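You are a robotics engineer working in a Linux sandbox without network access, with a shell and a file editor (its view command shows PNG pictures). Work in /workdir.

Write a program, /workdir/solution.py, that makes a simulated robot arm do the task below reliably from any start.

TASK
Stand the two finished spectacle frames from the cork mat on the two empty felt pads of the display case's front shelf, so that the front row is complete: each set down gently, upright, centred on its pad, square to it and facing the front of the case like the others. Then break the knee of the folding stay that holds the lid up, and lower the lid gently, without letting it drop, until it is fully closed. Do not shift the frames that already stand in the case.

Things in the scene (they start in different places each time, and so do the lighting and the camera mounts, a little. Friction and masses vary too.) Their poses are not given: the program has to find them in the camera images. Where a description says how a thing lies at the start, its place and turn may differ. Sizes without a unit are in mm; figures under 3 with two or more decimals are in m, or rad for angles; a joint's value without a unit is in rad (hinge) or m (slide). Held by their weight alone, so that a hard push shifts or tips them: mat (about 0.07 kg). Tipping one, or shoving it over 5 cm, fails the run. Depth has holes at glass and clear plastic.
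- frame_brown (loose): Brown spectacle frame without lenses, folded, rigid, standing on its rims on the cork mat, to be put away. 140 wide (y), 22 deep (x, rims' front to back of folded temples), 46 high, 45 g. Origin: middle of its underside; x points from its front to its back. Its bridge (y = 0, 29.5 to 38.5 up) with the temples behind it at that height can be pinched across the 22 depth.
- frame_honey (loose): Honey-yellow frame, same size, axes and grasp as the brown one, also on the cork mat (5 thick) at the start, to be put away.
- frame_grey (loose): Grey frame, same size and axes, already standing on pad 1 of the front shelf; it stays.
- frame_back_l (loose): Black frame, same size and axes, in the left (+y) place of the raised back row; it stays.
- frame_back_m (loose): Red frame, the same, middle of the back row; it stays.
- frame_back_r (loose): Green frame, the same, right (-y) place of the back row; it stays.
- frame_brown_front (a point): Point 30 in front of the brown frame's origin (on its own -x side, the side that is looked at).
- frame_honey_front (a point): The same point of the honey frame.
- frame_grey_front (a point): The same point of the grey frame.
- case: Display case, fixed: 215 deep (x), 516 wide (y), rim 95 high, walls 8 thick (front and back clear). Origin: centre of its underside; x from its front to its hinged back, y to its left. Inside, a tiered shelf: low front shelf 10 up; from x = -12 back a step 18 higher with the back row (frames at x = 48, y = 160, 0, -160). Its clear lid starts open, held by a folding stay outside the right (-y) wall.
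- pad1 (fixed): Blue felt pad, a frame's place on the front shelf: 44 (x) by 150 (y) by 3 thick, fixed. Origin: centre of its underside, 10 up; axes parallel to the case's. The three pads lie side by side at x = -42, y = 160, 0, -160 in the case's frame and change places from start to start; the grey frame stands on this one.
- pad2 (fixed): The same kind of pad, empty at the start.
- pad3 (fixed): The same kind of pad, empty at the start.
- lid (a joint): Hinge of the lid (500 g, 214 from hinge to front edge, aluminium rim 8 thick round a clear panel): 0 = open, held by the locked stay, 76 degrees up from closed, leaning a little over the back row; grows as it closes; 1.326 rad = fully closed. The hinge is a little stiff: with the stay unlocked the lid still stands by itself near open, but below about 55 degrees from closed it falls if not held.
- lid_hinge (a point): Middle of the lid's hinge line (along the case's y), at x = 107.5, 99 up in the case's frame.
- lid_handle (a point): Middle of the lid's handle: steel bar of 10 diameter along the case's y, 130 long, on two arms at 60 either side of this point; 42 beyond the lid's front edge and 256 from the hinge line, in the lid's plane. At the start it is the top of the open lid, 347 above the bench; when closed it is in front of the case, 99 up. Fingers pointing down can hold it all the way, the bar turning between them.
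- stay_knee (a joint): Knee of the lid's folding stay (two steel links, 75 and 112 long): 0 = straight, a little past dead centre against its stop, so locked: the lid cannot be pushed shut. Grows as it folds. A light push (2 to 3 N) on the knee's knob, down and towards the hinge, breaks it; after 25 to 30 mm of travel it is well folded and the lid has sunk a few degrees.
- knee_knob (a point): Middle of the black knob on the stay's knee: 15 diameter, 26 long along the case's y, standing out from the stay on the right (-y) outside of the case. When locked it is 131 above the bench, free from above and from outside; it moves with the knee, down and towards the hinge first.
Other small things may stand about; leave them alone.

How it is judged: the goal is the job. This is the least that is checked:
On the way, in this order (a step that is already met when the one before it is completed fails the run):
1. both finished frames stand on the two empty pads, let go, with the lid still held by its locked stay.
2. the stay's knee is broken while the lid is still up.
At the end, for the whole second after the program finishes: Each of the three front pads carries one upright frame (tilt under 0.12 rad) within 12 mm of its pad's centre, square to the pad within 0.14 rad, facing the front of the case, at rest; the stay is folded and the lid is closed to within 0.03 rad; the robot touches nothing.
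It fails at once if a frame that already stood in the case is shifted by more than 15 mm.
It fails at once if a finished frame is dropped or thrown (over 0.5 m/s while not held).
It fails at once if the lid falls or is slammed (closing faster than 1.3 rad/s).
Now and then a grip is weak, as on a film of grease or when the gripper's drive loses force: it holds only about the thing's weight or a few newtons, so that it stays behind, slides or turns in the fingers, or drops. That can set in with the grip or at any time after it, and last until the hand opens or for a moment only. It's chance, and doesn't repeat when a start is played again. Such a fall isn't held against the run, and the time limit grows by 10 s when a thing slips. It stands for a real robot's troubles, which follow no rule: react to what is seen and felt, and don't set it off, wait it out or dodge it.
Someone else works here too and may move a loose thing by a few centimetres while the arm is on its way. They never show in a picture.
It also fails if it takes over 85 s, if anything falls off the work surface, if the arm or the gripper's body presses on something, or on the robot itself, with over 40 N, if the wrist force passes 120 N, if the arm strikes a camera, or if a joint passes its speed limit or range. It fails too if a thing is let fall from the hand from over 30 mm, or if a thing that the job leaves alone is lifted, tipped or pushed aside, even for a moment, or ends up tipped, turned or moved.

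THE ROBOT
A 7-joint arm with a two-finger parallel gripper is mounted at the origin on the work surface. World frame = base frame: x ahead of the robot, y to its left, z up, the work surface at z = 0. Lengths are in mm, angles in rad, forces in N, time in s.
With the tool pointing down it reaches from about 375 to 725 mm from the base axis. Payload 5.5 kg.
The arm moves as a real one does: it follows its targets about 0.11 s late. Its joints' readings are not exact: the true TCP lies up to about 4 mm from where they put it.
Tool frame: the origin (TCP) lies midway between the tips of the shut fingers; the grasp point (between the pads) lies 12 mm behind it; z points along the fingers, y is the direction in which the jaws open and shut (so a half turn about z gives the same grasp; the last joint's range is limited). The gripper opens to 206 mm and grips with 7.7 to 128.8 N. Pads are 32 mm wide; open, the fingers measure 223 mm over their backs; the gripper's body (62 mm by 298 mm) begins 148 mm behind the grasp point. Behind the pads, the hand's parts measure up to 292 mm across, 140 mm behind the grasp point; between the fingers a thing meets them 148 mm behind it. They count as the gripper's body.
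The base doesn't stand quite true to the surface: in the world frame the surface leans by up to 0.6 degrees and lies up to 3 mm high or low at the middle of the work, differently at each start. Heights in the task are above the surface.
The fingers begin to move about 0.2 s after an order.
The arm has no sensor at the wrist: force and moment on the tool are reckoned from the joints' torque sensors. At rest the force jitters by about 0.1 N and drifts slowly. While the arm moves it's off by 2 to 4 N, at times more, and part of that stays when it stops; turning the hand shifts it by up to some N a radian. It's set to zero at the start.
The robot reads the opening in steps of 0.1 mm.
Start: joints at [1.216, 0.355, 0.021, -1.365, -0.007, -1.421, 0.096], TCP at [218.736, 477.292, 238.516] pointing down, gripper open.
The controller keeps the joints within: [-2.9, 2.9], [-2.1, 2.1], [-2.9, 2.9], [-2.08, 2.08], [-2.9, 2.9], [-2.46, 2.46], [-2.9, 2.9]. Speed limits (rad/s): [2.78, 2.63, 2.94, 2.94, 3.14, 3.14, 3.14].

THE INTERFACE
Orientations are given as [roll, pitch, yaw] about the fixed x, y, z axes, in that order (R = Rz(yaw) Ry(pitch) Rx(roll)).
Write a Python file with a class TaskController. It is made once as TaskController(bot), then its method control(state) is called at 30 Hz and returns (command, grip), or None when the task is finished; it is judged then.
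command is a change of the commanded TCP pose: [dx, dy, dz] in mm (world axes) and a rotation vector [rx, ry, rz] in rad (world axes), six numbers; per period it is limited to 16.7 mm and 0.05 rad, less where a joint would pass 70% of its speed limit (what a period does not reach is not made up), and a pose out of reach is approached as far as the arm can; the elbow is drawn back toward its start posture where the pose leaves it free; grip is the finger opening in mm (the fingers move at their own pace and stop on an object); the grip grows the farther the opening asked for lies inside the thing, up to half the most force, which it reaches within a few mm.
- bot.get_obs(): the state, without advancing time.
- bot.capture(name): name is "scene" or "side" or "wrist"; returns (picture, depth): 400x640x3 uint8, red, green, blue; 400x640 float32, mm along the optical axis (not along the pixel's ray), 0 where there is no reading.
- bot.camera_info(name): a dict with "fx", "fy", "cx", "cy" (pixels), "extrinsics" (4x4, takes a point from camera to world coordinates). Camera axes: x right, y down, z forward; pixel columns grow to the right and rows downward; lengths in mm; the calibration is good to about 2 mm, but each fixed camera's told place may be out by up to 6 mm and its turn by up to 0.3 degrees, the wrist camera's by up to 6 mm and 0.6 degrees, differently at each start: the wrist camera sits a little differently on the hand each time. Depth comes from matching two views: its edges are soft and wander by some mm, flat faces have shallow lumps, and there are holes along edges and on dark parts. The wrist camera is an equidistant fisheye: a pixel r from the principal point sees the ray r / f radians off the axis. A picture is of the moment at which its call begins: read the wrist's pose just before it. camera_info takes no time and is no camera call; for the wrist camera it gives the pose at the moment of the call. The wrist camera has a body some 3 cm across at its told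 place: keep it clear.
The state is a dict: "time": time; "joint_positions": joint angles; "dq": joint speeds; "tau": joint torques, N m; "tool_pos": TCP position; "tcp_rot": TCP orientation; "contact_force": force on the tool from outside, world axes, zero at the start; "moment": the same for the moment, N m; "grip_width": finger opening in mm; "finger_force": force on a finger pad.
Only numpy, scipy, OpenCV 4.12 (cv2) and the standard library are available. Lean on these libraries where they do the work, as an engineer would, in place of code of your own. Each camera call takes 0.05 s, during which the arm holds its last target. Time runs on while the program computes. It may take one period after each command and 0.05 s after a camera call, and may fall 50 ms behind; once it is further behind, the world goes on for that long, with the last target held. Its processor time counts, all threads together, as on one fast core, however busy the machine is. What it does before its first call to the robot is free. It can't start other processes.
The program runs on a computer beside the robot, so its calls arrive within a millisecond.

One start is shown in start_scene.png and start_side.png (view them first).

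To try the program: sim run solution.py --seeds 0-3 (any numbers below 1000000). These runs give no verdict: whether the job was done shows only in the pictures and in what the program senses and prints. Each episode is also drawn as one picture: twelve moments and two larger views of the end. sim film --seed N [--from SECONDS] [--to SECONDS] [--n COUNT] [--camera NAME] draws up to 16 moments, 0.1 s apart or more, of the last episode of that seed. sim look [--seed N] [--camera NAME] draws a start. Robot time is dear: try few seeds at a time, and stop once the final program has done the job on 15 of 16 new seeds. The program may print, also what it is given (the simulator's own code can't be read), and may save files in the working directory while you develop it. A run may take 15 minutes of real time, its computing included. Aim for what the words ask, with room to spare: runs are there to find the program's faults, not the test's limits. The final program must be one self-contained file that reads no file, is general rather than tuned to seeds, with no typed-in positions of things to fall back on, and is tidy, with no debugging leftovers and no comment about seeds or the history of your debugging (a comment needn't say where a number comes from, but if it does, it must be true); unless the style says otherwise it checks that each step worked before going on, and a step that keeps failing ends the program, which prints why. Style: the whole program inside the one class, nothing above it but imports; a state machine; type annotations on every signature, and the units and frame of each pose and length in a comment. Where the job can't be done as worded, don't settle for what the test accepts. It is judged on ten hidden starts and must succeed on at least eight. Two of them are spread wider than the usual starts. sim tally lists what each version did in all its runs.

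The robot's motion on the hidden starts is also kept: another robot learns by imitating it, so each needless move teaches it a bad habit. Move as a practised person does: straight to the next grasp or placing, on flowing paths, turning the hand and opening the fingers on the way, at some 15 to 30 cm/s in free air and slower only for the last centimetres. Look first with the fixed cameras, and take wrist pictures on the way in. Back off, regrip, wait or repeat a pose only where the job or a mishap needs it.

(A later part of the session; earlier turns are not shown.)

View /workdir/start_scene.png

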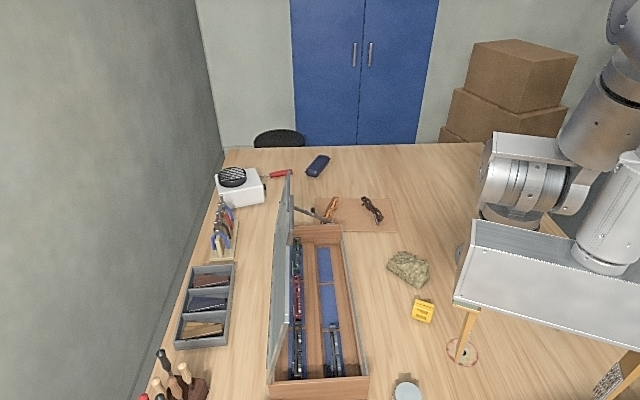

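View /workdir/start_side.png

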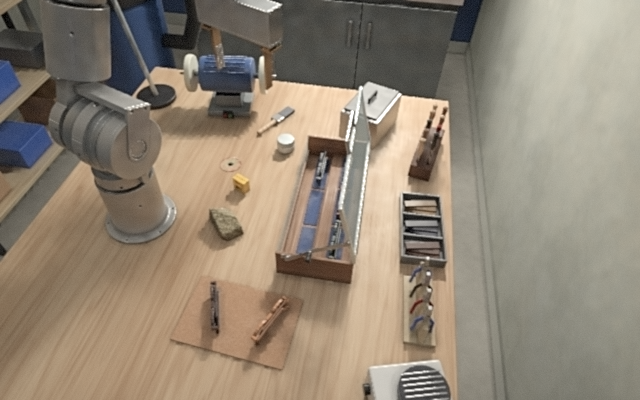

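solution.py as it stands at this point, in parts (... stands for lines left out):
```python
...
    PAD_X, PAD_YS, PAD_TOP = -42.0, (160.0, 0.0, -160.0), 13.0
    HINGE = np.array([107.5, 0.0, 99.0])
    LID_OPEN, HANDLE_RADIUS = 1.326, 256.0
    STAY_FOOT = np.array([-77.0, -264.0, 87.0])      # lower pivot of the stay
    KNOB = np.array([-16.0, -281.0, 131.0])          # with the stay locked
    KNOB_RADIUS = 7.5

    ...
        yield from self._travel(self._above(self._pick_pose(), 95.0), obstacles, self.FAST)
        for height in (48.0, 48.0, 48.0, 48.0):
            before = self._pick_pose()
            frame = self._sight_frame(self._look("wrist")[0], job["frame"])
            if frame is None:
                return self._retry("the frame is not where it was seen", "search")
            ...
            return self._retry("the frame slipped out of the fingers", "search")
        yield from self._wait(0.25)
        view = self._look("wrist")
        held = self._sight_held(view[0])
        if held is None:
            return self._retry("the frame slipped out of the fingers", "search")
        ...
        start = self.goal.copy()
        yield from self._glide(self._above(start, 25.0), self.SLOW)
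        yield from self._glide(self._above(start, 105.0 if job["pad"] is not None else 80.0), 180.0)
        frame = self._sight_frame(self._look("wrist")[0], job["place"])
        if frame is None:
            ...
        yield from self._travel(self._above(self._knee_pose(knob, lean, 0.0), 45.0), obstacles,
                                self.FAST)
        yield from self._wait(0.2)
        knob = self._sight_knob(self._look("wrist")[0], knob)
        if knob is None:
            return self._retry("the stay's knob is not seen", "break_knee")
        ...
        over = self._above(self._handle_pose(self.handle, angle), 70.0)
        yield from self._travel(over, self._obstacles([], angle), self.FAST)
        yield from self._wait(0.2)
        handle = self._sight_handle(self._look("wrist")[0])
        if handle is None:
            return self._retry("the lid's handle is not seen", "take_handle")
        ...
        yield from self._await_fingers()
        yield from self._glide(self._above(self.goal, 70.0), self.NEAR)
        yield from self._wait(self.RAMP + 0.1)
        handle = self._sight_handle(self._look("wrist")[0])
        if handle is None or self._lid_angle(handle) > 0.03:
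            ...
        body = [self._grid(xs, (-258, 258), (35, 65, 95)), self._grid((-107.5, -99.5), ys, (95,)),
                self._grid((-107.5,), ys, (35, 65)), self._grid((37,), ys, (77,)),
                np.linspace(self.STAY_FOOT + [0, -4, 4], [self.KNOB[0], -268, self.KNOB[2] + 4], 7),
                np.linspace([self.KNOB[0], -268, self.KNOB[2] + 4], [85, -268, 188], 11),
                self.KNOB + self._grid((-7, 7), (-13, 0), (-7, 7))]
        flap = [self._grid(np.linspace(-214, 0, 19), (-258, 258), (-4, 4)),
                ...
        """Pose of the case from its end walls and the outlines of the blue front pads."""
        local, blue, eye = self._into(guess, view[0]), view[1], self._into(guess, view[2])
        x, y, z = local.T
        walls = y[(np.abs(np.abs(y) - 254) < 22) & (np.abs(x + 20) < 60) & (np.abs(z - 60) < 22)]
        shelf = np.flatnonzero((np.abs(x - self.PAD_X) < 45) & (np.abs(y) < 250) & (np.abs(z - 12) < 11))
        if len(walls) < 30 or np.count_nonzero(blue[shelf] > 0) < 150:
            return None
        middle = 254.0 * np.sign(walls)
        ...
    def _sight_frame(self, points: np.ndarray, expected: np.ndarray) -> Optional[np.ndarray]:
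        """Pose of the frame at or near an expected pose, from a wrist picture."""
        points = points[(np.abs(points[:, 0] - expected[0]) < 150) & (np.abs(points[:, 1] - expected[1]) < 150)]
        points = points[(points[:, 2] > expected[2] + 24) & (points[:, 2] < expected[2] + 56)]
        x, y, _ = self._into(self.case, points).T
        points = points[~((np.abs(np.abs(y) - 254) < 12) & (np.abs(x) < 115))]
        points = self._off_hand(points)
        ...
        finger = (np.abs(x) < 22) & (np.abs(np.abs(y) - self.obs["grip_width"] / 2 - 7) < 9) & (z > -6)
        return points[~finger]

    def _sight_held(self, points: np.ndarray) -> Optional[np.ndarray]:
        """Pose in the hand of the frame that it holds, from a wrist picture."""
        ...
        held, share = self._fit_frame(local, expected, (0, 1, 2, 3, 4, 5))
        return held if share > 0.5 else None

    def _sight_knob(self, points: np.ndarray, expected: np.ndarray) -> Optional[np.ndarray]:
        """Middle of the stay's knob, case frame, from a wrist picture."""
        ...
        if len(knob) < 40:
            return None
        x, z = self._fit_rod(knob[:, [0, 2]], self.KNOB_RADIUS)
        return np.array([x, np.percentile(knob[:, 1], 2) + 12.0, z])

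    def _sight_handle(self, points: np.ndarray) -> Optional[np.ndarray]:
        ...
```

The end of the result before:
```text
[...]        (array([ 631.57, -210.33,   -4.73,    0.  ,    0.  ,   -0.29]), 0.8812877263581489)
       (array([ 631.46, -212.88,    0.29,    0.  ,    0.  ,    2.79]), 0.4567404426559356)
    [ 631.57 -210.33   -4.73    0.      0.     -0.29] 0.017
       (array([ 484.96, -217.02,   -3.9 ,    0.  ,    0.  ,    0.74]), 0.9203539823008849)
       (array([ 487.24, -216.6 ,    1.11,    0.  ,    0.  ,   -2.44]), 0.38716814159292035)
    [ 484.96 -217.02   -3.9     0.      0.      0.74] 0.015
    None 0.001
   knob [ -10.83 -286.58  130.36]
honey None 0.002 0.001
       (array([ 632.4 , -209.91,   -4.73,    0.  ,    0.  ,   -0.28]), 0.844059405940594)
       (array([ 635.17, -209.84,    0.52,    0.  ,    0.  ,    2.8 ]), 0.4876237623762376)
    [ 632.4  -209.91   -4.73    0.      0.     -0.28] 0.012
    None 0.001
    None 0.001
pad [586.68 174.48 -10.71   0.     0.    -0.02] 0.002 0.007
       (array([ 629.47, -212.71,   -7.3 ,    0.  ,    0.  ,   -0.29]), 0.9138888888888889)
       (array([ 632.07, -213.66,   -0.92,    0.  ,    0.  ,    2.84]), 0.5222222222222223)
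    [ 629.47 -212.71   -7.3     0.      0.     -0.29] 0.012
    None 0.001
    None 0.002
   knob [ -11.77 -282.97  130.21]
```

View /workdir/a.png

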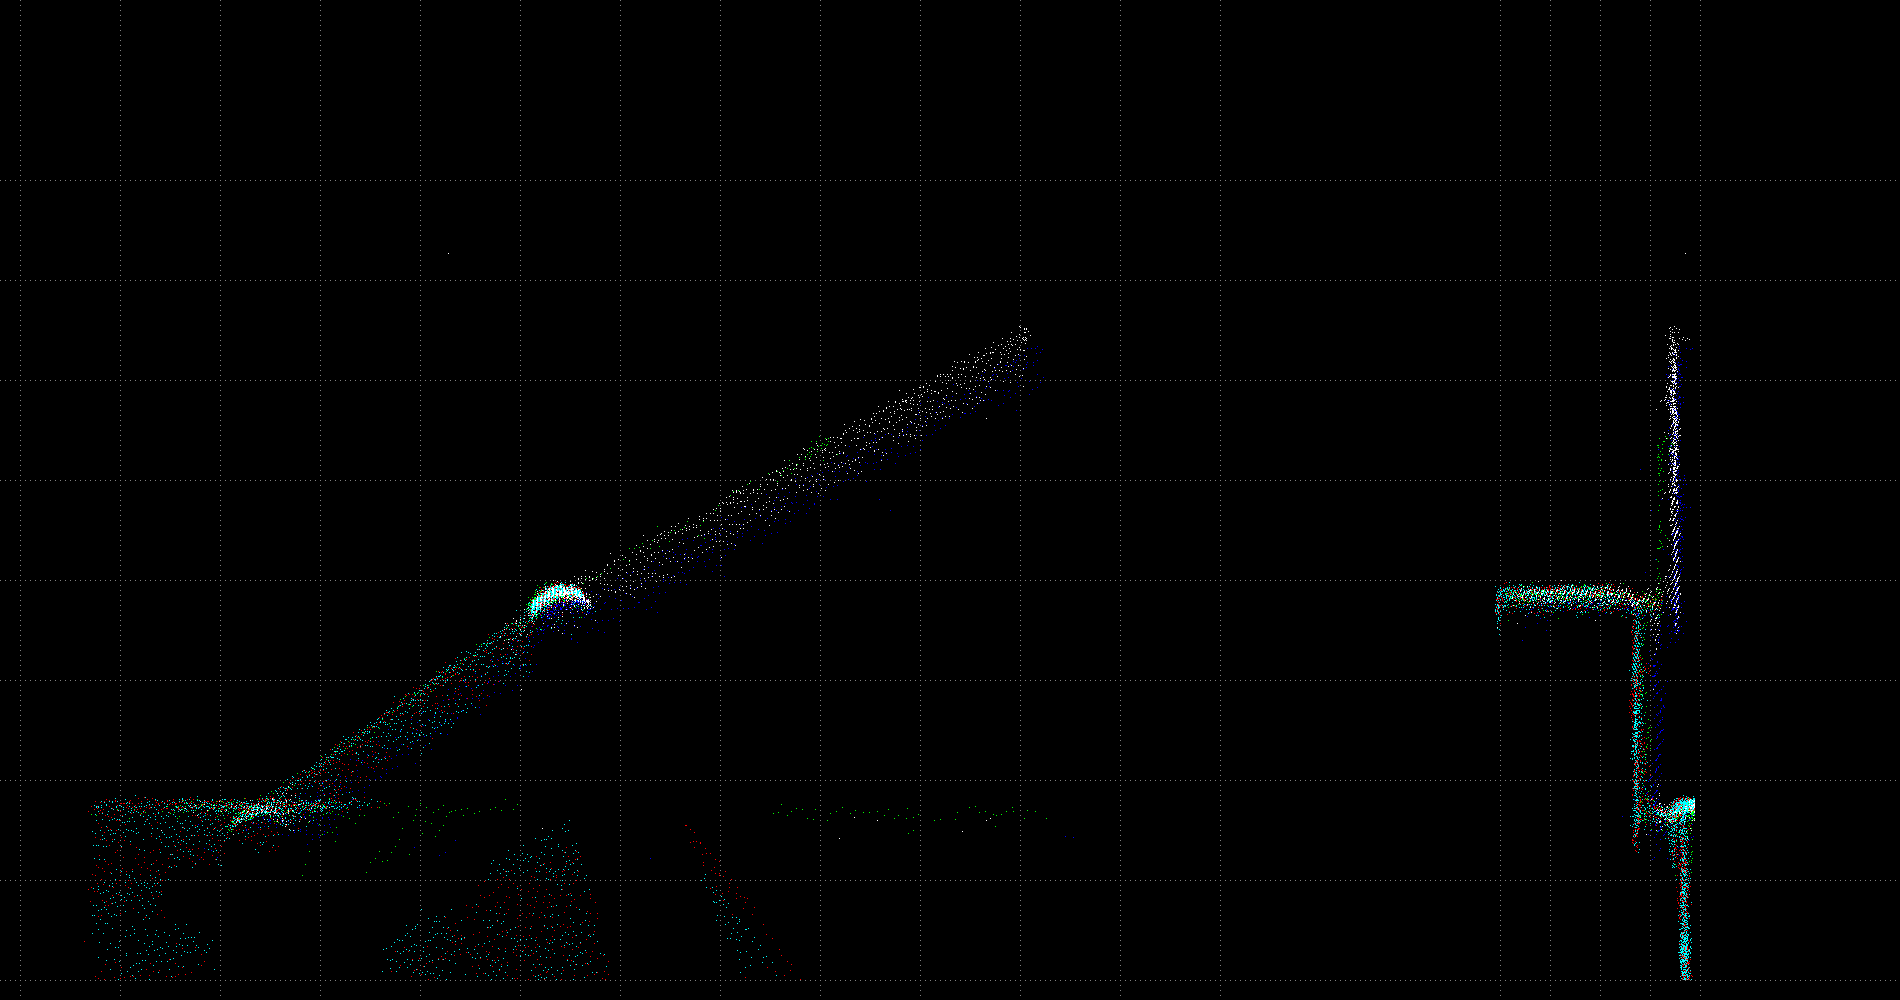

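```bash
cd /workdir; python3 - <<'E'
s=open('solution.py').read()
def r(a,b):
    global s
    assert a in s,a
    s=s.replace(a,b)
r("[-77.0, -264.0, 87.0]","[-72.0, -267.0, 87.0]");r("[-16.0, -281.0, 131.0]","[-11.5, -285.0, 131.0]")
r("tip - 3.0","tip - 7.0")
r("[85, -268, 188]","[87, -268, 190]")
r("""        walls = y[""","""        front = (np.abs(x - self.PAD_X) < 45) & (np.abs(y) < 250)
        pads = z[front & (blue > 0.05) & (z < 34)]
        if len(pads) < 150:
            return None
        walls = y[""")
r("""np.flatnonzero((np.abs(x - self.PAD_X) < 45) & (np.abs(y) < 250) & (np.abs(z - 12) < 11))""","np.flatnonzero(front & (np.abs(z - np.median(pads) + 1.0) < 9))")
r("if len(walls) < 30 or np.count_nonzero(blue[shelf] > 0) < 150:","if len(walls) < 30:")
r("""        points = points[(points[:, 2] > expected[2] + 24) & (points[:, 2] < expected[2] + 56)]
""","""        below = points[np.all(np.abs(points - expected[:3]) < [60, 60, 25], axis=1), 2]
        if len(below) < 100:
            return None
        floor = np.percentile(below, 35)
        points = points[(points[:, 2] > floor + 26) & (points[:, 2] < floor + 56)]
""")
r("np.percentile(knob[:, 1], 2) + 12.0","np.percentile(knob[:, 1], 2) + 12.5")
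open('solution.py','w').write(s)
E
cat > devtail.py <<'E'


import pickle, os, time
np.set_printoptions(linewidth=200, precision=2, suppress=True)
_B = TaskController
class _Bot:
    def __init__(s, b, o): s.b = b; s.o = o
    def get_obs(s): return s.b.get_obs()
    def camera_info(s, n): return s.b.camera_info(n)
    def capture(s, n):
        st = s.b.get_obs(); i = s.b.camera_info(n); r = s.b.capture(n)
        s.o.pics.append((n, getattr(s.o, 'state', ''), st, i, r, s.o.case.copy())); return r
class TaskController(_B):
    def __init__(s, bot):
        s.log = []; s.pics = []; s.last = None
        super().__init__(_Bot(bot, s))
        for n in ('_sight_frame', '_sight_held', '_fit_case', '_sight_knob', '_sight_handle', '_route'):
            s.wrap(n)
    def wrap(s, n):
        f = getattr(s, n)
        def g(*a, **k):
            r = f(*a, **k); x = r
            if n == '_route': x = [s._into(s.case, p[:3]).round() for p in r]
            if n == '_sight_handle' and r is not None: x = (s._into(s.case, r), round(s._lid_angle(r), 3))
            if n == '_sight_held': x = (r, s.job['held'])
            if n == '_sight_frame' and r is not None: x = (r, s._into(s.case, r[:3]))
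            print(f"    {s.obs['time']:.2f}", n, x); return r
        setattr(s, n, g)
    def save(s):
        k = f"{s.pics[0][3]['extrinsics'][0,3]:.0f}_{len(os.listdir('runs'))}"
        k = len(os.listdir('runs'))
        pickle.dump(dict(log=s.log, pics=s.pics, bench=s.bench, fix=s.wrist_fix, case=s.case), open(f'runs/r{k}.pkl', 'wb')); print('saved', k)
    def control(s, st):
        try: r = super().control(st)
        except Exception:
            s.save(); raise
        s.log.append((st['time'], s.state, s._hand(), s.sent.copy(), s._force(), s.grip, st['grip_width'], st['finger_force'], st['joint_positions']))
        if s.state != s.last:
            print(f"{st['time']:.2f}", s.state, f"w={st['grip_width']:.1f} ff={st['finger_force']:.1f}"); s.last = s.state
        if r is None: s.save()
        return r
E
mkdir -p runs; cat > go.sh <<'E'
cat solution.py devtail.py > dev.py; sim run dev.py --seeds $1
E
bash go.sh 3
```

```text
seed 3: ran (33.3 s, 0.17 s of it while the program computed)
  peaks (forces smoothed over 0.04 s; joint_speed as a share of its limit): {'wrist_N': 37.73, 'joint_speed': 0.58}
  printed:
        0.10 _fit_case [559.33 146.15   0.88   0.     0.    -0.04]
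        0.10 _fit_case [558.07 146.73  -0.33   0.     0.    -0.05]
        0.10 _route [array([-283.,  -13.,  247.]), array([-179., -505.,  115.])]
    0.00 reach w=205.5 ff=0.0
        3.48 _sight_frame (array([ 367.01, -342.95,    3.34,    0.  ,    0.  ,    0.14]), array([-169.16, -497.62,    3.06]))
        3.90 _sight_frame (array([ 366.55, -343.41,    4.03,    0.  ,    0.  ,    0.11]), array([-169.6 , -498.1 ,    3.75]))
    3.90 grasp w=170.0 ff=0.0
    5.38 carry w=139.1 ff=64.4
        5.82 _route [array([-131., -300.,  143.]), array([-61.,   0., 143.])]
        8.02 _sight_held (array([ -1.49,   0.97, -13.49,   0.01,   0.17,   0.01]), array([ -2.46,   0.  , -15.04,   0.  ,   0.16,   0.  ]))
        8.02 _fit_case [552.05 144.63  -0.38   0.     0.    -0.06]
    8.02 set_down w=139.1 ff=64.4
    9.97 withdraw w=139.1 ff=64.4
        11.20 _sight_frame (array([510.4 , 148.53,  13.3 ,   0.  ,   0.  ,  -0.05]), array([-41.8 ,   1.58,  13.68]))
        11.20 _route [array([ -30., -445.,  178.]), array([ -27., -495.,  116.])]
    11.20 reach w=148.5 ff=0.0
        13.22 _sight_frame (array([ 505.57, -350.66,    2.66,    0.  ,    0.  ,   -0.35]), array([ -18.88, -497.11,    3.04]))
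        13.63 _sight_frame (array([ 505.07, -350.88,    3.4 ,    0.  ,    0.  ,   -0.36]), array([ -19.36, -497.35,    3.78]))
    13.63 grasp w=170.0 ff=0.0
    15.12 carry w=139.1 ff=64.4
        15.55 _route [array([ -91., -360.,  188.]), array([ -61., -159.,  143.])]
        17.28 _sight_held (array([ -1.03,   0.58, -13.66,   0.01,   0.17,   0.  ]), array([ -2.46,   0.  , -15.04,   0.  ,   0.16,   0.  ]))
        17.28 _fit_case [552.65 146.16  -0.98   0.     0.    -0.06]
    17.28 set_down w=139.1 ff=64.4
    19.20 withdraw w=139.1 ff=64.4
        20.43 _sight_frame (array([500.63,  -9.53,  12.73,   0.  ,   0.  ,  -0.05]), array([ -43.06, -158.4 ,   13.72]))
        20.43 _route [array([ -25., -285.,  183.])]
    20.43 break_knee w=148.5 ff=0.0
        21.22 _sight_knob [  -9.74 -280.51  129.73]
        23.27 _route [array([-48., -98., 389.]), array([ 12.,   0., 389.])]
    23.27 take_handle w=0.4 ff=0.0
        25.27 _sight_handle (array([ 25.89,   0.  , 341.08]), 1.246)
    26.78 lower_lid w=9.0 ff=20.9
    30.42 leave w=8.9 ff=17.2
        31.95 _sight_handle (array([-147.24,    0.  ,  100.34]), 0.005)
    Done: the front row is complete and the lid is shut.
    31.95 done w=36.0 ff=0.0
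    saved 0
seed 3 drawn, picture: /workdir/pics/film_10_3.png
1 run
```

View /workdir/pics/film_10_3.png

```bash
cd /workdir; cat > lg.py <<'E'
import pickle,sys,numpy as np
np.set_printoptions(linewidth=200,precision=1,suppress=True)
d=pickle.load(open(f'runs/r{sys.argv[1]}.pkl','rb'));L=d['log'];c=d['case'];cs,sn=np.cos(c[5]),np.sin(c[5]);M=np.array([[cs,-sn,0],[sn,cs,0],[0,0,1]])
for a in sys.argv[2:]:
  t0,t1,st=map(float,a.split(','))
  for i in range(0,len(L),int(st)):
    l=L[i]
    if t0<=l[0]<=t1:print(f'{l[0]:.2f}',l[1][:8],(l[2][:3]-c[:3])@M,'err',(l[2][:3]-L[max(i-4,0)][3][:3])@M,'F',l[4]@M,f'{l[6]:.1f} {l[7]:.0f} q4 {l[8][3]:.2f}')
  print()
E
python3 lg.py 0 8,11.2,2 18.6,23,2 26.5,31,2
```

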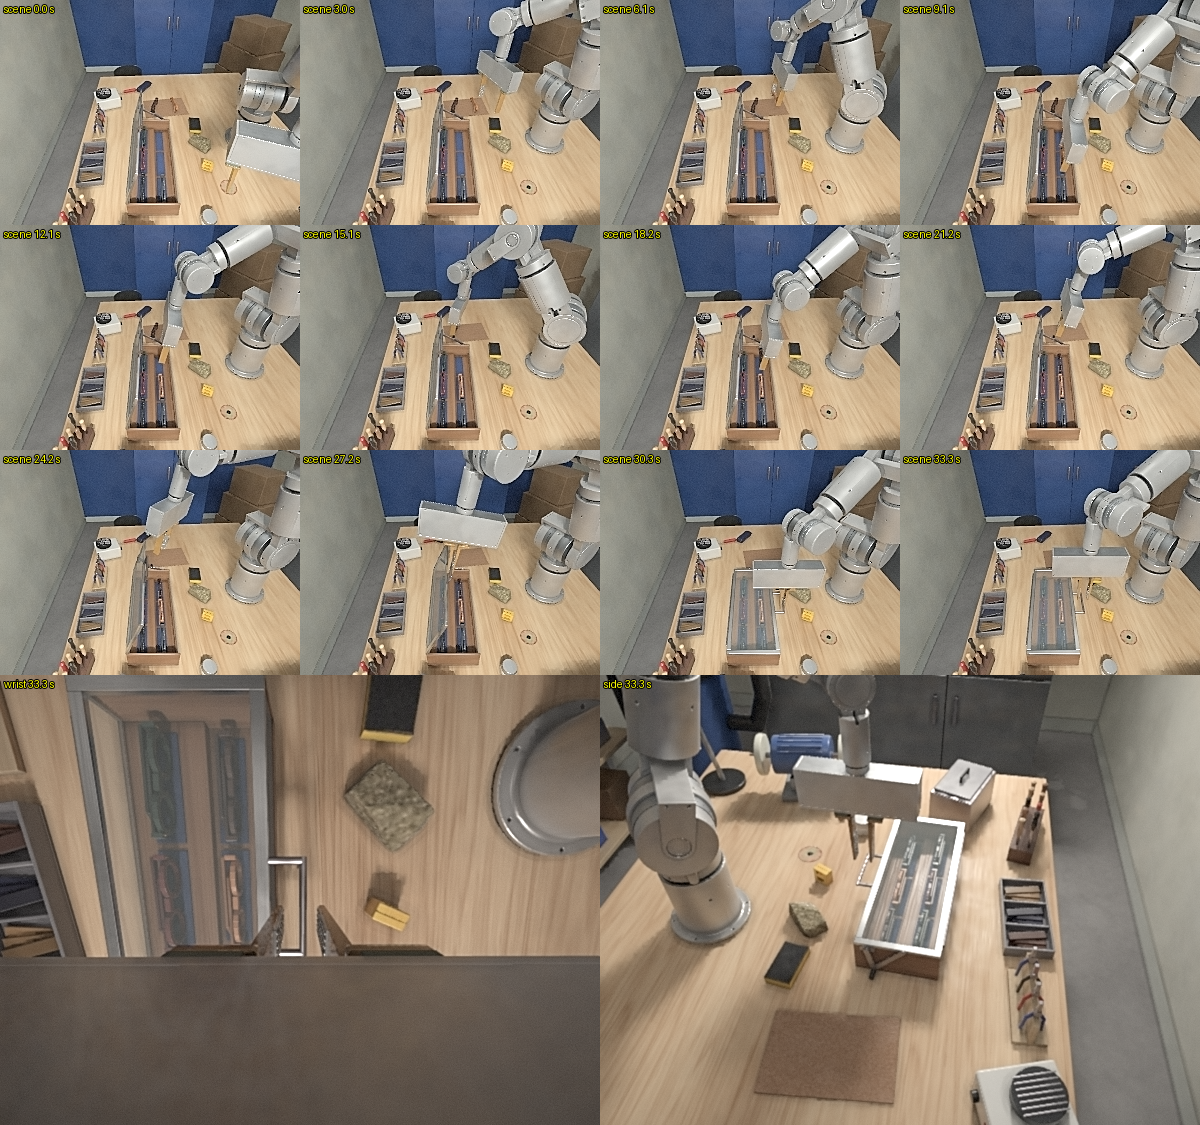

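```text
8.02 set_down [-55.1 -18.6 150. ] err [ 3.  -2.5  5.5] F [ 0.2 -0.9 -0.9] 139.1 64 q4 -1.80
8.13 set_down [-51.7  -4.3 149.7] err [4.3 2.6 5.2] F [-0.  -1.5 -1. ] 139.1 64 q4 -1.78
8.20 set_down [-52.1  -2.6 148.6] err [ 2.8 -0.8  4.1] F [-0.7 -3.3 -2.3] 139.1 64 q4 -1.78
8.27 set_down [-52.7  -2.4 147.5] err [ 2.3 -2.1  3.9] F [ 1.6 -2.9 -0.4] 139.1 64 q4 -1.78
8.33 set_down [-53.9  -1.7 145. ] err [ 2.4 -1.3  4. ] F [ 0.6 -3.8  0.3] 139.1 64 q4 -1.78
8.40 set_down [-55.    0.5 139.6] err [2.6 1.1 3.5] F [ 1.2 -2.8  0.7] 139.1 64 q4 -1.80
8.47 set_down [-57.7   1.3 131.5] err [0.9 2.3 2.2] F [-0.4 -1.3 -0.3] 139.1 64 q4 -1.81
8.53 set_down [-60.3   0.7 122. ] err [-1.4  1.9  1.1] F [-1.  -1.5 -1.5] 139.1 64 q4 -1.83
8.60 set_down [-61.   -0.1 112.7] err [-2.9  1.3  0.4] F [ 0.1 -1.7 -1.8] 139.1 64 q4 -1.85
8.67 set_down [-59.9   0.2 104. ] err [-3.3  1.7  0.3] F [-0.5 -0.8 -1.3] 139.1 64 q4 -1.85
8.73 set_down [-57.7   0.4  95.8] err [-2.5  2.   0.6] F [-0.8  0.  -0.8] 139.1 64 q4 -1.86
8.80 set_down [-55.3  -0.2  87.9] err [-1.6  1.5  1.1] F [-0.5 -0.6 -0.6] 139.1 64 q4 -1.87
8.87 set_down [-53.5  -1.3  80.1] err [-1.1  0.5  1.3] F [-0.4 -1.2 -1.3] 139.1 64 q4 -1.87
8.93 set_down [-52.2  -2.1  72.7] err [-1.1 -0.2  1. ] F [-0.2 -0.8 -1.1] 139.1 64 q4 -1.88
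9.00 set_down [-51.   -2.7  66.2] err [-1.  -0.7  0.7] F [ 0.6 -1.6 -1.3] 139.1 64 q4 -1.88
9.07 set_down [-49.7  -2.8  60.8] err [-0.6 -0.8  0.4] F [ 0.1 -1.  -1.3] 139.1 64 q4 -1.89
9.13 set_down [-48.4  -2.4  56.1] err [-0.1 -0.3  0.4] F [-0.2 -1.7 -0.5] 139.1 64 q4 -1.89
9.20 set_down [-47.1  -2.   51.7] err [0.4 0.1 0.6] F [-0.8 -1.6 -0.4] 139.1 64 q4 -1.89
9.27 set_down [-46.1  -1.8  47.3] err [0.6 0.3 0.8] F [-1.  -2.  -0.2] 139.1 64 q4 -1.89
9.33 set_down [-45.4  -2.   42.8] err [0.5 0.3 0.7] F [-1.  -1.4 -0.7] 139.1 64 q4 -1.90
9.40 set_down [-45.1  -2.2  38.6] err [0.2 0.1 0.4] F [-0.7 -1.8 -1.3] 139.1 64 q4 -1.90
9.47 set_down [-44.9  -2.5  35.3] err [-0.1 -0.1  0.1] F [-0.9 -1.7 -1.2] 139.1 64 q4 -1.90
9.53 set_down [-44.6  -2.5  33. ] err [-0.2 -0.2 -0.1] F [-0.4 -1.7 -0.5] 139.1 64 q4 -1.90
9.60 set_down [-44.3  -2.3  31.6] err [-0.1  0.1  0. ] F [-0.5 -1.7 -0.5] 139.1 64 q4 -1.90
9.67 set_down [-43.9  -1.9  30.9] err [0.2 0.5 0.3] F [-0.3 -1.7 -0.4] 139.1 64 q4 -1.90
9.73 set_down [-43.5  -1.5  30.2] err [0.4 0.9 0.6] F [-0.3 -1.9 -0. ] 139.1 64 q4 -1.90
9.80 set_down [-43.4  -1.3  29.3] err [0.5 1.1 0.8] F [-0.3 -1.8 -0. ] 139.1 64 q4 -1.90
9.87 set_down [-43.3  -1.1  28.2] err [0.5 1.3 0.7] F [-0.5 -4.1 12.7] 139.1 64 q4 -1.90
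9.93 set_down [-42.7  -0.8  27.6] err [1.1 1.6 1.3] F [-0.5 -3.4 32.7] 139.1 64 q4 -1.90
10.00 withdraw [-42.7  -0.8  27.6] err [ 1.1  1.6 -0.5] F [-0.8 -1.5 31.3] 139.1 64 q4 -1.90
10.07 withdraw [-42.7  -0.8  27.6] err [ 1.   1.6 -0.5] F [-0.3 -3.  32.4] 139.1 64 q4 -1.90
10.13 withdraw [-42.7  -0.7  27.6] err [ 1.   1.7 -0.6] F [ 0.1 -4.6 33.5] 139.1 64 q4 -1.90
10.20 withdraw [-43.2  -0.7  27.4] err [ 0.5  1.7 -0.8] F [-5.3 -3.2 -3.2] 142.0 0 q4 -1.90
10.27 withdraw [-43.3  -0.3  27.3] err [ 0.4  2.1 -0.8] F [ 1.1 -1.9  0.7] 146.9 0 q4 -1.90
10.33 withdraw [-43.4  -0.2  27.3] err [ 0.3  2.2 -0.9] F [-0.6 -2.1 -0.6] 148.1 0 q4 -1.90
10.40 withdraw [-43.4  -0.6  27.4] err [ 0.4  1.8 -0.8] F [-0.4 -1.6 -0.7] 148.4 0 q4 -1.90
10.47 withdraw [-43.4  -1.7  27.5] err [ 0.4  0.7 -0.7] F [-0.9 -1.5 -0.7] 148.5 0 q4 -1.90
10.53 withdraw [-43.9  -3.2  27.6] err [-0.2 -0.8 -0.7] F [-0.2 -1.  -0.7] 148.5 0 q4 -1.90
10.60 withdraw [-45.1  -4.3  27.5] err [-1.2 -1.9 -1.5] F [-0.2 -0.9 -1.1] 148.5 0 q4 -1.90
10.67 withdraw [-46.5  -4.9  28. ] err [-2.3 -2.5 -2.8] F [ 0.3 -1.4 -2.3] 148.5 0 q4 -1.90
10.73 withdraw [-47.4  -4.6  30.3] err [-2.7 -2.2 -3.3] F [ 0.5 -1.8 -3.3] 148.5 0 q4 -1.90
10.80 withdraw [-47.6  -3.6  34.7] err [-2.2 -1.3 -2.8] F [ 0.1 -2.  -2.7] 148.5 0 q4 -1.90
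10.87 withdraw [-47.6  -2.4  40.5] err [-1.4 -0.2 -1.5] F [ 0.4 -2.  -1.8] 148.5 0 q4 -1.89
10.93 withdraw [-48.   -1.5  46.8] err [-1.   0.7 -0.3] F [ 0.2 -1.4 -1.5] 148.5 0 q4 -1.89
11.00 withdraw [-49.3  -0.9  53.8] err [-1.2  1.2  0.2] F [ 0.5 -1.5 -2.8] 148.5 0 q4 -1.89
11.07 withdraw [-51.  -1.  62.] err [-1.4  1.   0.3] F [ 0.6 -1.8 -3.2] 148.5 0 q4 -1.88
11.13 withdraw [-52.8  -1.1  71.7] err [-1.5  0.8  0.2] F [ 0.9 -1.8 -2.8] 148.5 0 q4 -1.87
11.20 reach [-54.7  -0.8  82.9] err [-1.4  0.9  0.1] F [ 0.6 -1.5 -2.7] 148.5 0 q4 -1.87

18.60 set_down [ -45.2 -158.9   42.2] err [0.6 0.3 0.7] F [ 1. -2. -1.] 139.1 64 q4 -2.01
18.67 set_down [ -45.  -159.    38.1] err [0.2 0.3 0.4] F [ 0.2 -1.1 -1.4] 139.1 64 q4 -2.02
18.73 set_down [ -44.9 -159.1   34.7] err [-0.2  0.2  0. ] F [ 0.3 -1.3 -1.3] 139.1 64 q4 -2.02
18.80 set_down [ -44.7 -159.1   32.4] err [-0.3  0.2 -0.1] F [ 0.7 -1.1 -1.5] 139.1 64 q4 -2.02
18.87 set_down [ -44.5 -159.1   31. ] err [-0.3  0.2 -0.1] F [ 0.4 -0.9 -1.1] 139.1 64 q4 -2.02
18.93 set_down [ -44.3 -159.1   30.2] err [-0.3  0.3  0.1] F [ 0.5 -1.2 -0.8] 139.1 64 q4 -2.02
19.00 set_down [ -44.  -159.1   29.4] err [-0.1  0.3  0.4] F [ 0.3 -1.3 -0.9] 139.1 64 q4 -2.02
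19.07 set_down [ -43.9 -159.    28.6] err [-0.1  0.3  0.6] F [ 0.5 -1.4 -0.8] 139.1 64 q4 -2.02
19.13 set_down [ -43.5 -159.1   27.7] err [0.3 0.3 0.7] F [-1.7 -1.2 26.2] 139.1 64 q4 -2.02
19.20 withdraw [ -43.4 -159.1   27.4] err [0.3 0.3 1.6] F [-1.   0.8 24. ] 139.1 64 q4 -2.02
19.27 withdraw [ -43.5 -159.1   27.6] err [ 0.2  0.3 -0.4] F [-1.1 -0.3 16.3] 139.1 64 q4 -2.02
19.33 withdraw [ -43.6 -159.1   27.8] err [ 0.1  0.3 -0.3] F [-0.3 -0.8 11.7] 139.1 64 q4 -2.02
19.40 withdraw [ -43.7 -159.1   27.9] err [ 0.   0.3 -0.2] F [ 0.  -1.3  6.7] 139.1 64 q4 -2.02
19.47 withdraw [ -44.  -159.1   27.9] err [-0.2  0.3 -0.2] F [-0.  -1.6 -0.4] 145.3 0 q4 -2.02
19.53 withdraw [ -44.  -159.1   27.8] err [-0.3  0.3 -0.3] F [ 0.3 -1.9 -0.5] 147.7 0 q4 -2.01
19.60 withdraw [ -43.9 -159.1   27.9] err [-0.2  0.3 -0.2] F [-0.  -2.  -0.7] 148.3 0 q4 -2.01
19.67 withdraw [ -43.6 -159.1   28.1] err [ 0.1  0.3 -0. ] F [ 0.2 -1.8 -0.6] 148.4 0 q4 -2.01
19.73 withdraw [ -43.3 -159.    28.3] err [0.4 0.4 0.2] F [ 0.3 -1.7 -0.6] 148.5 0 q4 -2.01
19.80 withdraw [ -43.5 -159.    28.6] err [0.3 0.3 0.2] F [ 0.4 -1.6 -0.9] 148.5 0 q4 -2.01
19.87 withdraw [ -44.6 -159.3   28.9] err [-0.6  0.1 -0.8] F [ 1.3 -1.2 -0.4] 148.5 0 q4 -2.01
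19.93 withdraw [ -46.3 -159.6   29.6] err [-2.  -0.2 -2.4] F [ 1.  -0.8 -1.6] 148.5 0 q4 -2.01
20.00 withdraw [ -47.5 -159.7   32.3] err [-2.6 -0.4 -3.1] F [ 0.8 -0.4 -1.8] 148.5 0 q4 -2.00
20.07 withdraw [ -47.8 -159.5   37.1] err [-2.2 -0.3 -2.5] F [-0.  -1.1 -2.6] 148.5 0 q4 -2.00
20.13 withdraw [ -47.8 -159.1   43.2] err [-1.3  0.1 -1.2] F [ 0.1 -2.1 -2.8] 148.5 0 q4 -2.00
20.20 withdraw [ -48.2 -158.6   50. ] err [-0.8  0.5 -0.1] F [ 0.  -2.5 -2.1] 148.5 0 q4 -1.99
20.27 withdraw [ -49.6 -158.    57.6] err [-0.8  1.1  0.3] F [-0.1 -2.9 -2.9] 148.5 0 q4 -1.99
20.33 withdraw [ -51.5 -157.2   66.5] err [-1.2  1.7  0.2] F [-1.5 -1.5 -2.8] 148.5 0 q4 -1.98
20.40 withdraw [ -53.4 -156.9   77. ] err [-1.3  1.9  0. ] F [-0.2 -1.2 -3.1] 148.5 0 q4 -1.97
20.52 break_kn [ -55.2 -156.3   97.1] err [-1.1  2.3  8.6] F [-1.2 -1.4 -0.6] 148.5 0 q4 -1.95
20.58 break_kn [ -54.6 -155.9  105.5] err [1.5 2.5 5.1] F [ 2.4 -1.2 -2.3] 148.5 0 q4 -1.95
20.65 break_kn [ -57.6 -156.6  113. ] err [0.3 2.1 1.2] F [ 0.3 -0.8 -3. ] 148.5 0 q4 -1.94
20.72 break_kn [ -59.2 -158.1  122.1] err [-0.4  3.1 -0.1] F [-1.3 -0.5 -2. ] 145.6 0 q4 -1.93
20.78 break_kn [ -57.4 -162.1  131.9] err [0.7 5.2 0.6] F [-1.2  1.  -2.2] 132.7 0 q4 -1.92
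20.85 break_kn [ -53.7 -171.9  141. ] err [2.2 5.4 1.9] F [ 0.1  0.2 -1. ] 116.6 0 q4 -1.91
20.92 break_kn [ -49.7 -185.4  148.4] err [2.5 5.4 2.5] F [ 1.   0.8 -1.2] 99.8 0 q4 -1.91
20.98 break_kn [ -46.3 -201.3  154.4] err [1.3 5.3 2.2] F [ 0.  -0.3 -2.2] 82.8 0 q4 -1.90
21.05 break_kn [ -42.9 -218.5  160.1] err [0.1 4.3 1.5] F [-0.5 -0.7 -1.2] 65.8 0 q4 -1.89
21.12 break_kn [ -38.7 -235.5  166.1] err [-0.4  3.4  1.2] F [-1.2 -0.6 -1.8] 48.7 0 q4 -1.88
21.18 break_kn [ -33.8 -251.6  172.3] err [-0.   2.9  1.2] F [-0.1 -1.6 -0.6] 31.7 0 q4 -1.87
21.30 break_kn [ -26.8 -274.1  181.2] err [ 3.2 -6.5  4.9] F [ 0.5 -4.3  1.1] 5.1 0 q4 -1.85
21.37 break_kn [ -25.1 -280.1  183.5] err [ 2.1 -3.   3.4] F [ 0.8 -2.7 -0.6] 1.3 0 q4 -1.85
21.43 break_kn [ -24.5 -282.5  184.2] err [1.1 0.1 2.2] F [ 1.3 -1.7 -0.8] 0.4 0 q4 -1.84
21.50 break_kn [ -24.8 -283.7  184.1] err [-0.2  0.8  2.5] F [ 1.  -1.8 -0.3] 0.4 0 q4 -1.84
21.57 break_kn [ -23.1 -284.5  183.2] err [ 0.5 -0.1  4.7] F [-0.9 -2.   0.7] 0.4 0 q4 -1.84
21.63 break_kn [ -19.4 -284.8  179.6] err [ 2.8 -1.   6.3] F [-0. -3.  2.] 0.4 0 q4 -1.85
21.70 break_kn [ -17.3 -283.4  171.8] err [ 2.9 -0.4  5.3] F [ 0.9 -2.4  1.9] 0.4 0 q4 -1.86
21.77 break_kn [ -17.  -281.2  161.6] err [1.  0.8 2.6] F [ 0.7 -1.7  0.6] 0.4 0 q4 -1.87
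21.83 break_kn [ -17.2 -279.6  152.1] err [-1.1  1.7 -0.3] F [ 0.1 -0.9  0.2] 0.4 0 q4 -1.88
21.90 break_kn [ -16.8 -279.1  145.3] err [-2.1  1.7 -2. ] F [ 0.2 -1.1 -1. ] 0.4 0 q4 -1.88
21.97 break_kn [ -15.5 -279.3  141.4] err [-1.9  1.2 -2. ] F [-0.3 -1.1 -0.3] 0.4 0 q4 -1.89
22.03 break_kn [ -13.6 -279.9  139.5] err [-0.8  0.6 -1. ] F [-0.1 -1.2 -0.4] 0.4 0 q4 -1.89
22.10 break_kn [ -11.9 -280.3  138.3] err [0.1 0.2 0.2] F [-2.1 -0.5  0.8] 0.4 1 q4 -1.89
22.17 break_kn [ -10.5 -280.4  136.7] err [0.5 0.1 1. ] F [-1.9 -1.   0.7] 0.4 1 q4 -1.89
22.23 break_kn [  -9.  -280.4  134.7] err [0.9 0.1 1.3] F [-0.6 -1.2  2.2] 0.4 1 q4 -1.89
22.30 break_kn [  -7.3 -280.4  132.3] err [1.2 0.1 1.4] F [ 1.2 -0.7  3.3] 0.4 1 q4 -1.89
22.37 break_kn [  -5.8 -280.3  129.8] err [1.4 0.2 1.3] F [ 1.2 -1.3  3.7] 0.4 1 q4 -1.89
22.43 break_kn [  -4.7 -280.3  127. ] err [1.3 0.2 1. ] F [ 0.6 -1.   3.4] 0.4 1 q4 -1.89
22.50 break_kn [  -3.8 -280.3  124. ] err [1.  0.2 0.7] F [ 0.9 -1.7  3.2] 0.4 1 q4 -1.89
22.57 break_kn [  -3.1 -280.3  121.1] err [0.7 0.2 0.4] F [ 0.8 -1.4  3.4] 0.4 1 q4 -1.89
22.63 break_kn [  -2.4 -280.3  118.3] err [0.4 0.2 0.2] F [ 1. -2.  3.] 0.4 1 q4 -1.90
22.70 break_kn [  -1.8 -280.2  115.6] err [0.1 0.3 0.2] F [ 0.8 -1.7  2.9] 0.4 1 q4 -1.90
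22.77 break_kn [  -1.4 -280.2  113.3] err [-0.1  0.3  0.1] F [ 1.4 -1.8  2.4] 0.4 1 q4 -1.90
22.83 break_kn [  -1.1 -280.1  111.6] err [-0.3  0.4 -0.1] F [ 0.9 -1.3  2. ] 0.4 1 q4 -1.90
22.90 break_kn [  -1.  -280.1  110.7] err [-0.4  0.4 -0.1] F [ 1.1 -1.3  1.9] 0.4 1 q4 -1.90
22.97 break_kn [  -0.8 -280.1  110.5] err [-0.3  0.4 -0. ] F [ 0.5 -1.3  1.8] 0.4 1 q4 -1.90

26.55 take_han [ 29.8  -0.9 320.6] err [ 0.  -0.9  0.1] F [-1.1 -1.3 -0.8] 11.2 0 q4 -1.24
26.62 take_han [ 30.1  -1.3 320.6] err [ 0.3 -1.3  0.2] F [-4.4  6.2  2.5] 9.2 9 q4 -1.24
26.68 take_han [ 30.2  -1.2 320.6] err [ 0.3 -1.2  0.1] F [-7.6  0.   9.3] 9.0 21 q4 -1.24
26.75 take_han [ 30.2  -1.2 320.6] err [ 0.4 -1.2  0.1] F [-10.4  -1.3  17.4] 9.0 21 q4 -1.24
26.82 lower_li [ 30.4  -1.2 320.6] err [ 0.6 -1.2  0.1] F [-12.8   0.   23.9] 9.0 20 q4 -1.24
26.88 lower_li [ 30.5  -1.2 320.6] err [ 0.7 -1.2  0.1] F [-13.1  -1.8  26.9] 9.0 20 q4 -1.24
26.95 lower_li [ 30.1  -1.2 320. ] err [ 1.4 -1.2 -0. ] F [-7.8  0.2 23.9] 9.0 17 q4 -1.24
27.02 lower_li [ 28.9  -1.4 319. ] err [ 2.9 -1.4 -0.2] F [-8.3 10.7 25.4] 8.9 16 q4 -1.25
27.08 lower_li [ 26.2  -1.8 317.6] err [ 4.4 -1.8 -0.2] F [-7.1 15.4 24.3] 8.9 17 q4 -1.26
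27.15 lower_li [ 21.   -1.9 315.4] err [ 4.8 -1.9 -0.1] F [-6.8 10.8 23.9] 8.9 17 q4 -1.28
27.22 lower_li [ 13.4  -1.9 312.2] err [ 4.3 -1.9 -0.4] F [-6.9  2.4 19.7] 8.9 17 q4 -1.30
27.28 lower_li [  4.5  -1.9 308.1] err [ 3.8 -1.9 -0.7] F [-9.1  3.5 20.1] 8.9 17 q4 -1.32
27.35 lower_li [ -5.3  -2.  303.1] err [ 3.5 -2.  -1. ] F [-7.9  2.9 14.8] 8.9 17 q4 -1.35
27.42 lower_li [-15.1  -2.  297.6] err [ 3.  -2.  -1.3] F [-6.6  3.9  9.9] 8.9 17 q4 -1.38
27.48 lower_li [-24.6  -2.1 291.6] err [ 2.5 -2.1 -1.6] F [-8.   4.7 11.3] 8.9 17 q4 -1.41
27.55 lower_li [-33.8  -2.1 285.3] err [ 1.9 -2.1 -1.5] F [-12.    4.3  15. ] 8.9 17 q4 -1.44
27.62 lower_li [-42.7  -2.2 278.7] err [ 1.3 -2.2 -1.5] F [-13.    2.9  16.7] 8.9 17 q4 -1.47
27.68 lower_li [-51.2  -2.2 271.9] err [ 1.  -2.2 -1.6] F [-13.1   2.1  15.2] 8.9 17 q4 -1.50
27.75 lower_li [-59.2  -2.2 264.8] err [ 1.  -2.2 -1.7] F [-12.2   2.6  12.3] 8.9 17 q4 -1.52
27.82 lower_li [-67.   -2.3 257.5] err [ 1.1 -2.3 -1.8] F [-11.7   1.5  10.8] 8.9 17 q4 -1.55
27.88 lower_li [-74.4  -2.3 249.9] err [ 1.  -2.3 -1.8] F [-10.9   1.3  10.4] 8.9 17 q4 -1.58
27.95 lower_li [-81.6  -2.3 241.9] err [ 0.8 -2.3 -1.9] F [-12.7   1.5  10.6] 8.9 17 q4 -1.60
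28.02 lower_li [-88.6  -2.4 233.5] err [ 0.4 -2.4 -1.9] F [-13.4   2.    9.6] 8.9 17 q4 -1.63
28.08 lower_li [-95.2  -2.4 225. ] err [ 0.1 -2.4 -2.1] F [-14.6   2.7   8.6] 8.9 17 q4 -1.65
28.15 lower_li [-101.3   -2.4  216.3] err [-0.  -2.4 -2.1] F [-12.9   3.1   6.8] 8.9 17 q4 -1.68
28.22 lower_li [-106.7   -2.4  207.9] err [ 0.3 -2.4 -1.6] F [-11.    1.3   5.6] 8.9 17 q4 -1.70
28.28 lower_li [-111.5   -2.4  200. ] err [ 0.8 -2.4 -0.4] F [-8.7  0.4  5. ] 8.9 17 q4 -1.72
28.35 lower_li [-116.    -2.4  191.8] err [ 1.  -2.4  0.8] F [-11.3   0.2   5.9] 8.9 17 q4 -1.74
28.42 lower_li [-120.6   -2.4  182.6] err [ 0.6 -2.4  1.2] F [-14.2   1.1   6.3] 8.9 17 q4 -1.76
28.48 lower_li [-125.2   -2.4  172.7] err [-0.  -2.4  1.1] F [-16.9   1.9   5.5] 8.9 17 q4 -1.78
28.55 lower_li [-129.4   -2.4  162.6] err [-0.5 -2.4  0.7] F [-17.    1.4   5.2] 8.9 17 q4 -1.80
28.62 lower_li [-133.1   -2.4  152.5] err [-0.8 -2.4  0.5] F [-17.3   2.    4.3] 8.9 17 q4 -1.82
28.68 lower_li [-136.4   -2.4  142.4] err [-1.1 -2.4  0.4] F [-17.9   2.4   4.1] 8.9 17 q4 -1.84
28.75 lower_li [-139.1   -2.4  132.7] err [-1.4 -2.4  0.4] F [-15.3   0.8   1.6] 8.9 17 q4 -1.85
28.82 lower_li [-141.3   -2.4  124.1] err [-1.7 -2.4  0.1] F [-14.1  -0.6   0.6] 8.9 17 q4 -1.86
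28.88 lower_li [-142.8   -2.4  117. ] err [-2.  -2.4 -0.2] F [-12.5  -4.3  -0.3] 8.9 17 q4 -1.87
28.95 lower_li [-143.9   -2.4  111.1] err [-2.1 -2.4 -0.2] F [-12.1  -7.5   0.1] 8.9 17 q4 -1.88
29.02 lower_li [-144.7   -2.4  106.3] err [-2.3 -2.4 -0.2] F [-11.9  -9.1   0.4] 8.9 17 q4 -1.88
29.08 lower_li [-145.3   -2.4  102.3] err [-2.4 -2.4 -0.2] F [-12.8  -9.3   0.2] 8.9 17 q4 -1.88
29.15 lower_li [-145.7   -2.4   98.9] err [-2.5 -2.4 -0.1] F [-13.7  -8.4  -0.1] 8.9 17 q4 -1.89
29.22 lower_li [-146.1   -2.3   96.1] err [-2.6 -2.3 -0.1] F [-13.8  -8.9  -0.4] 8.9 17 q4 -1.89
29.28 lower_li [-146.3   -2.3   93.8] err [-2.6 -2.3 -0.1] F [-15.   -9.   -0.1] 8.9 17 q4 -1.89
29.35 lower_li [-146.5   -2.3   91.8] err [-2.7 -2.3 -0.1] F [-15.2  -9.4  -0.2] 8.9 17 q4 -1.89
29.42 lower_li [-146.7   -2.3   90.2] err [-2.8 -2.3 -0.1] F [-14.9  -9.2   0.4] 8.9 17 q4 -1.89
29.48 lower_li [-146.8   -2.3   88.8] err [-2.8 -2.3 -0.1] F [-14.9  -9.1   0.1] 8.9 17 q4 -1.89
29.55 lower_li [-146.9   -2.3   87.6] err [-2.8 -2.3 -0.1] F [-15.   -9.6   0.1] 8.9 17 q4 -1.89
29.62 lower_li [-147.    -2.3   86.4] err [-2.9 -2.3 -0.1] F [-15.1  -9.1   0.3] 8.9 17 q4 -1.90
29.68 lower_li [-147.1   -2.3   85.1] err [-2.9 -2.3 -0.1] F [-15.   -9.2   0.5] 8.9 17 q4 -1.90
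29.75 lower_li [-147.2   -2.3   83.9] err [-3.  -2.3 -0.1] F [-15.   -9.1   0.2] 8.9 17 q4 -1.90
29.82 lower_li [-147.3   -2.3   82.6] err [-3.  -2.3 -0.1] F [-15.5  -9.    0.5] 8.9 17 q4 -1.90
29.88 lower_li [-147.4   -2.3   81.3] err [-3.1 -2.3 -0.1] F [-15.5  -9.1   0.6] 8.9 17 q4 -1.90
29.95 lower_li [-147.5   -2.3   80. ] err [-3.1 -2.3 -0.1] F [-15.5  -9.2   0.4] 8.9 17 q4 -1.90
30.02 lower_li [-147.5   -2.3   78.8] err [-3.1 -2.3 -0.1] F [-15.6  -9.1   0.6] 8.9 17 q4 -1.90
30.08 lower_li [-147.6   -2.3   77.5] err [-3.2 -2.3 -0.1] F [-16.4  -9.    0.6] 8.9 17 q4 -1.90
30.15 lower_li [-147.6   -2.3   76.2] err [-3.2 -2.3 -0.2] F [-17.   -8.4   0.5] 8.9 17 q4 -1.90
30.22 lower_li [-147.6   -2.3   74.9] err [-3.2 -2.3 -0.2] F [-17.   -7.1   0.4] 8.9 17 q4 -1.90
30.28 lower_li [-147.6   -2.3   73.6] err [-3.2 -2.3 -0.2] F [-17.2  -6.4  -0.1] 8.9 17 q4 -1.90
30.35 lower_li [-147.7   -2.3   72.4] err [-3.1 -2.3 -0.2] F [-17.3  -5.5  -0.6] 8.9 17 q4 -1.91
30.42 leave [-147.7   -2.3   71.1] err [-3.  -2.3 -0.2] F [-17.8  -4.6   3.9] 8.9 17 q4 -1.91
30.48 leave [-147.7   -2.4   70.4] err [-2.9 -2.4  0.4] F [-22.4  -1.1  33.1] 8.9 18 q4 -1.91
30.55 leave [-147.7   -2.4   70.5] err [-2.8 -2.4 -0.7] F [-20.6   1.7  31.3] 8.9 17 q4 -1.91
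30.62 leave [-147.7   -2.4   70.5] err [-2.8 -2.4 -0.7] F [-18.9   3.7  30. ] 8.9 17 q4 -1.91
30.68 leave [-145.9   -2.    70.5] err [-1.  -2.  -0.6] F [-0.3 -3.3 -0.6] 17.5 0 q4 -1.91
30.75 leave [-145.2   -2.3   70.6] err [-0.4 -2.3 -0.6] F [-1.3 -2.2 -0.2] 30.4 0 q4 -1.91
30.82 leave [-145.    -2.9   70.6] err [-0.2 -2.9 -0.5] F [-1.1 -2.1 -0.2] 34.7 0 q4 -1.91
30.88 leave [-145.    -3.1   70.7] err [-0.1 -3.1 -0.4] F [-1.1 -2.5 -0.1] 35.6 0 q4 -1.91
30.95 leave [-144.9   -2.5   70.9] err [-0.  -2.5 -0.2] F [-1.2 -2.4 -0.2] 36.0 0 q4 -1.91
```

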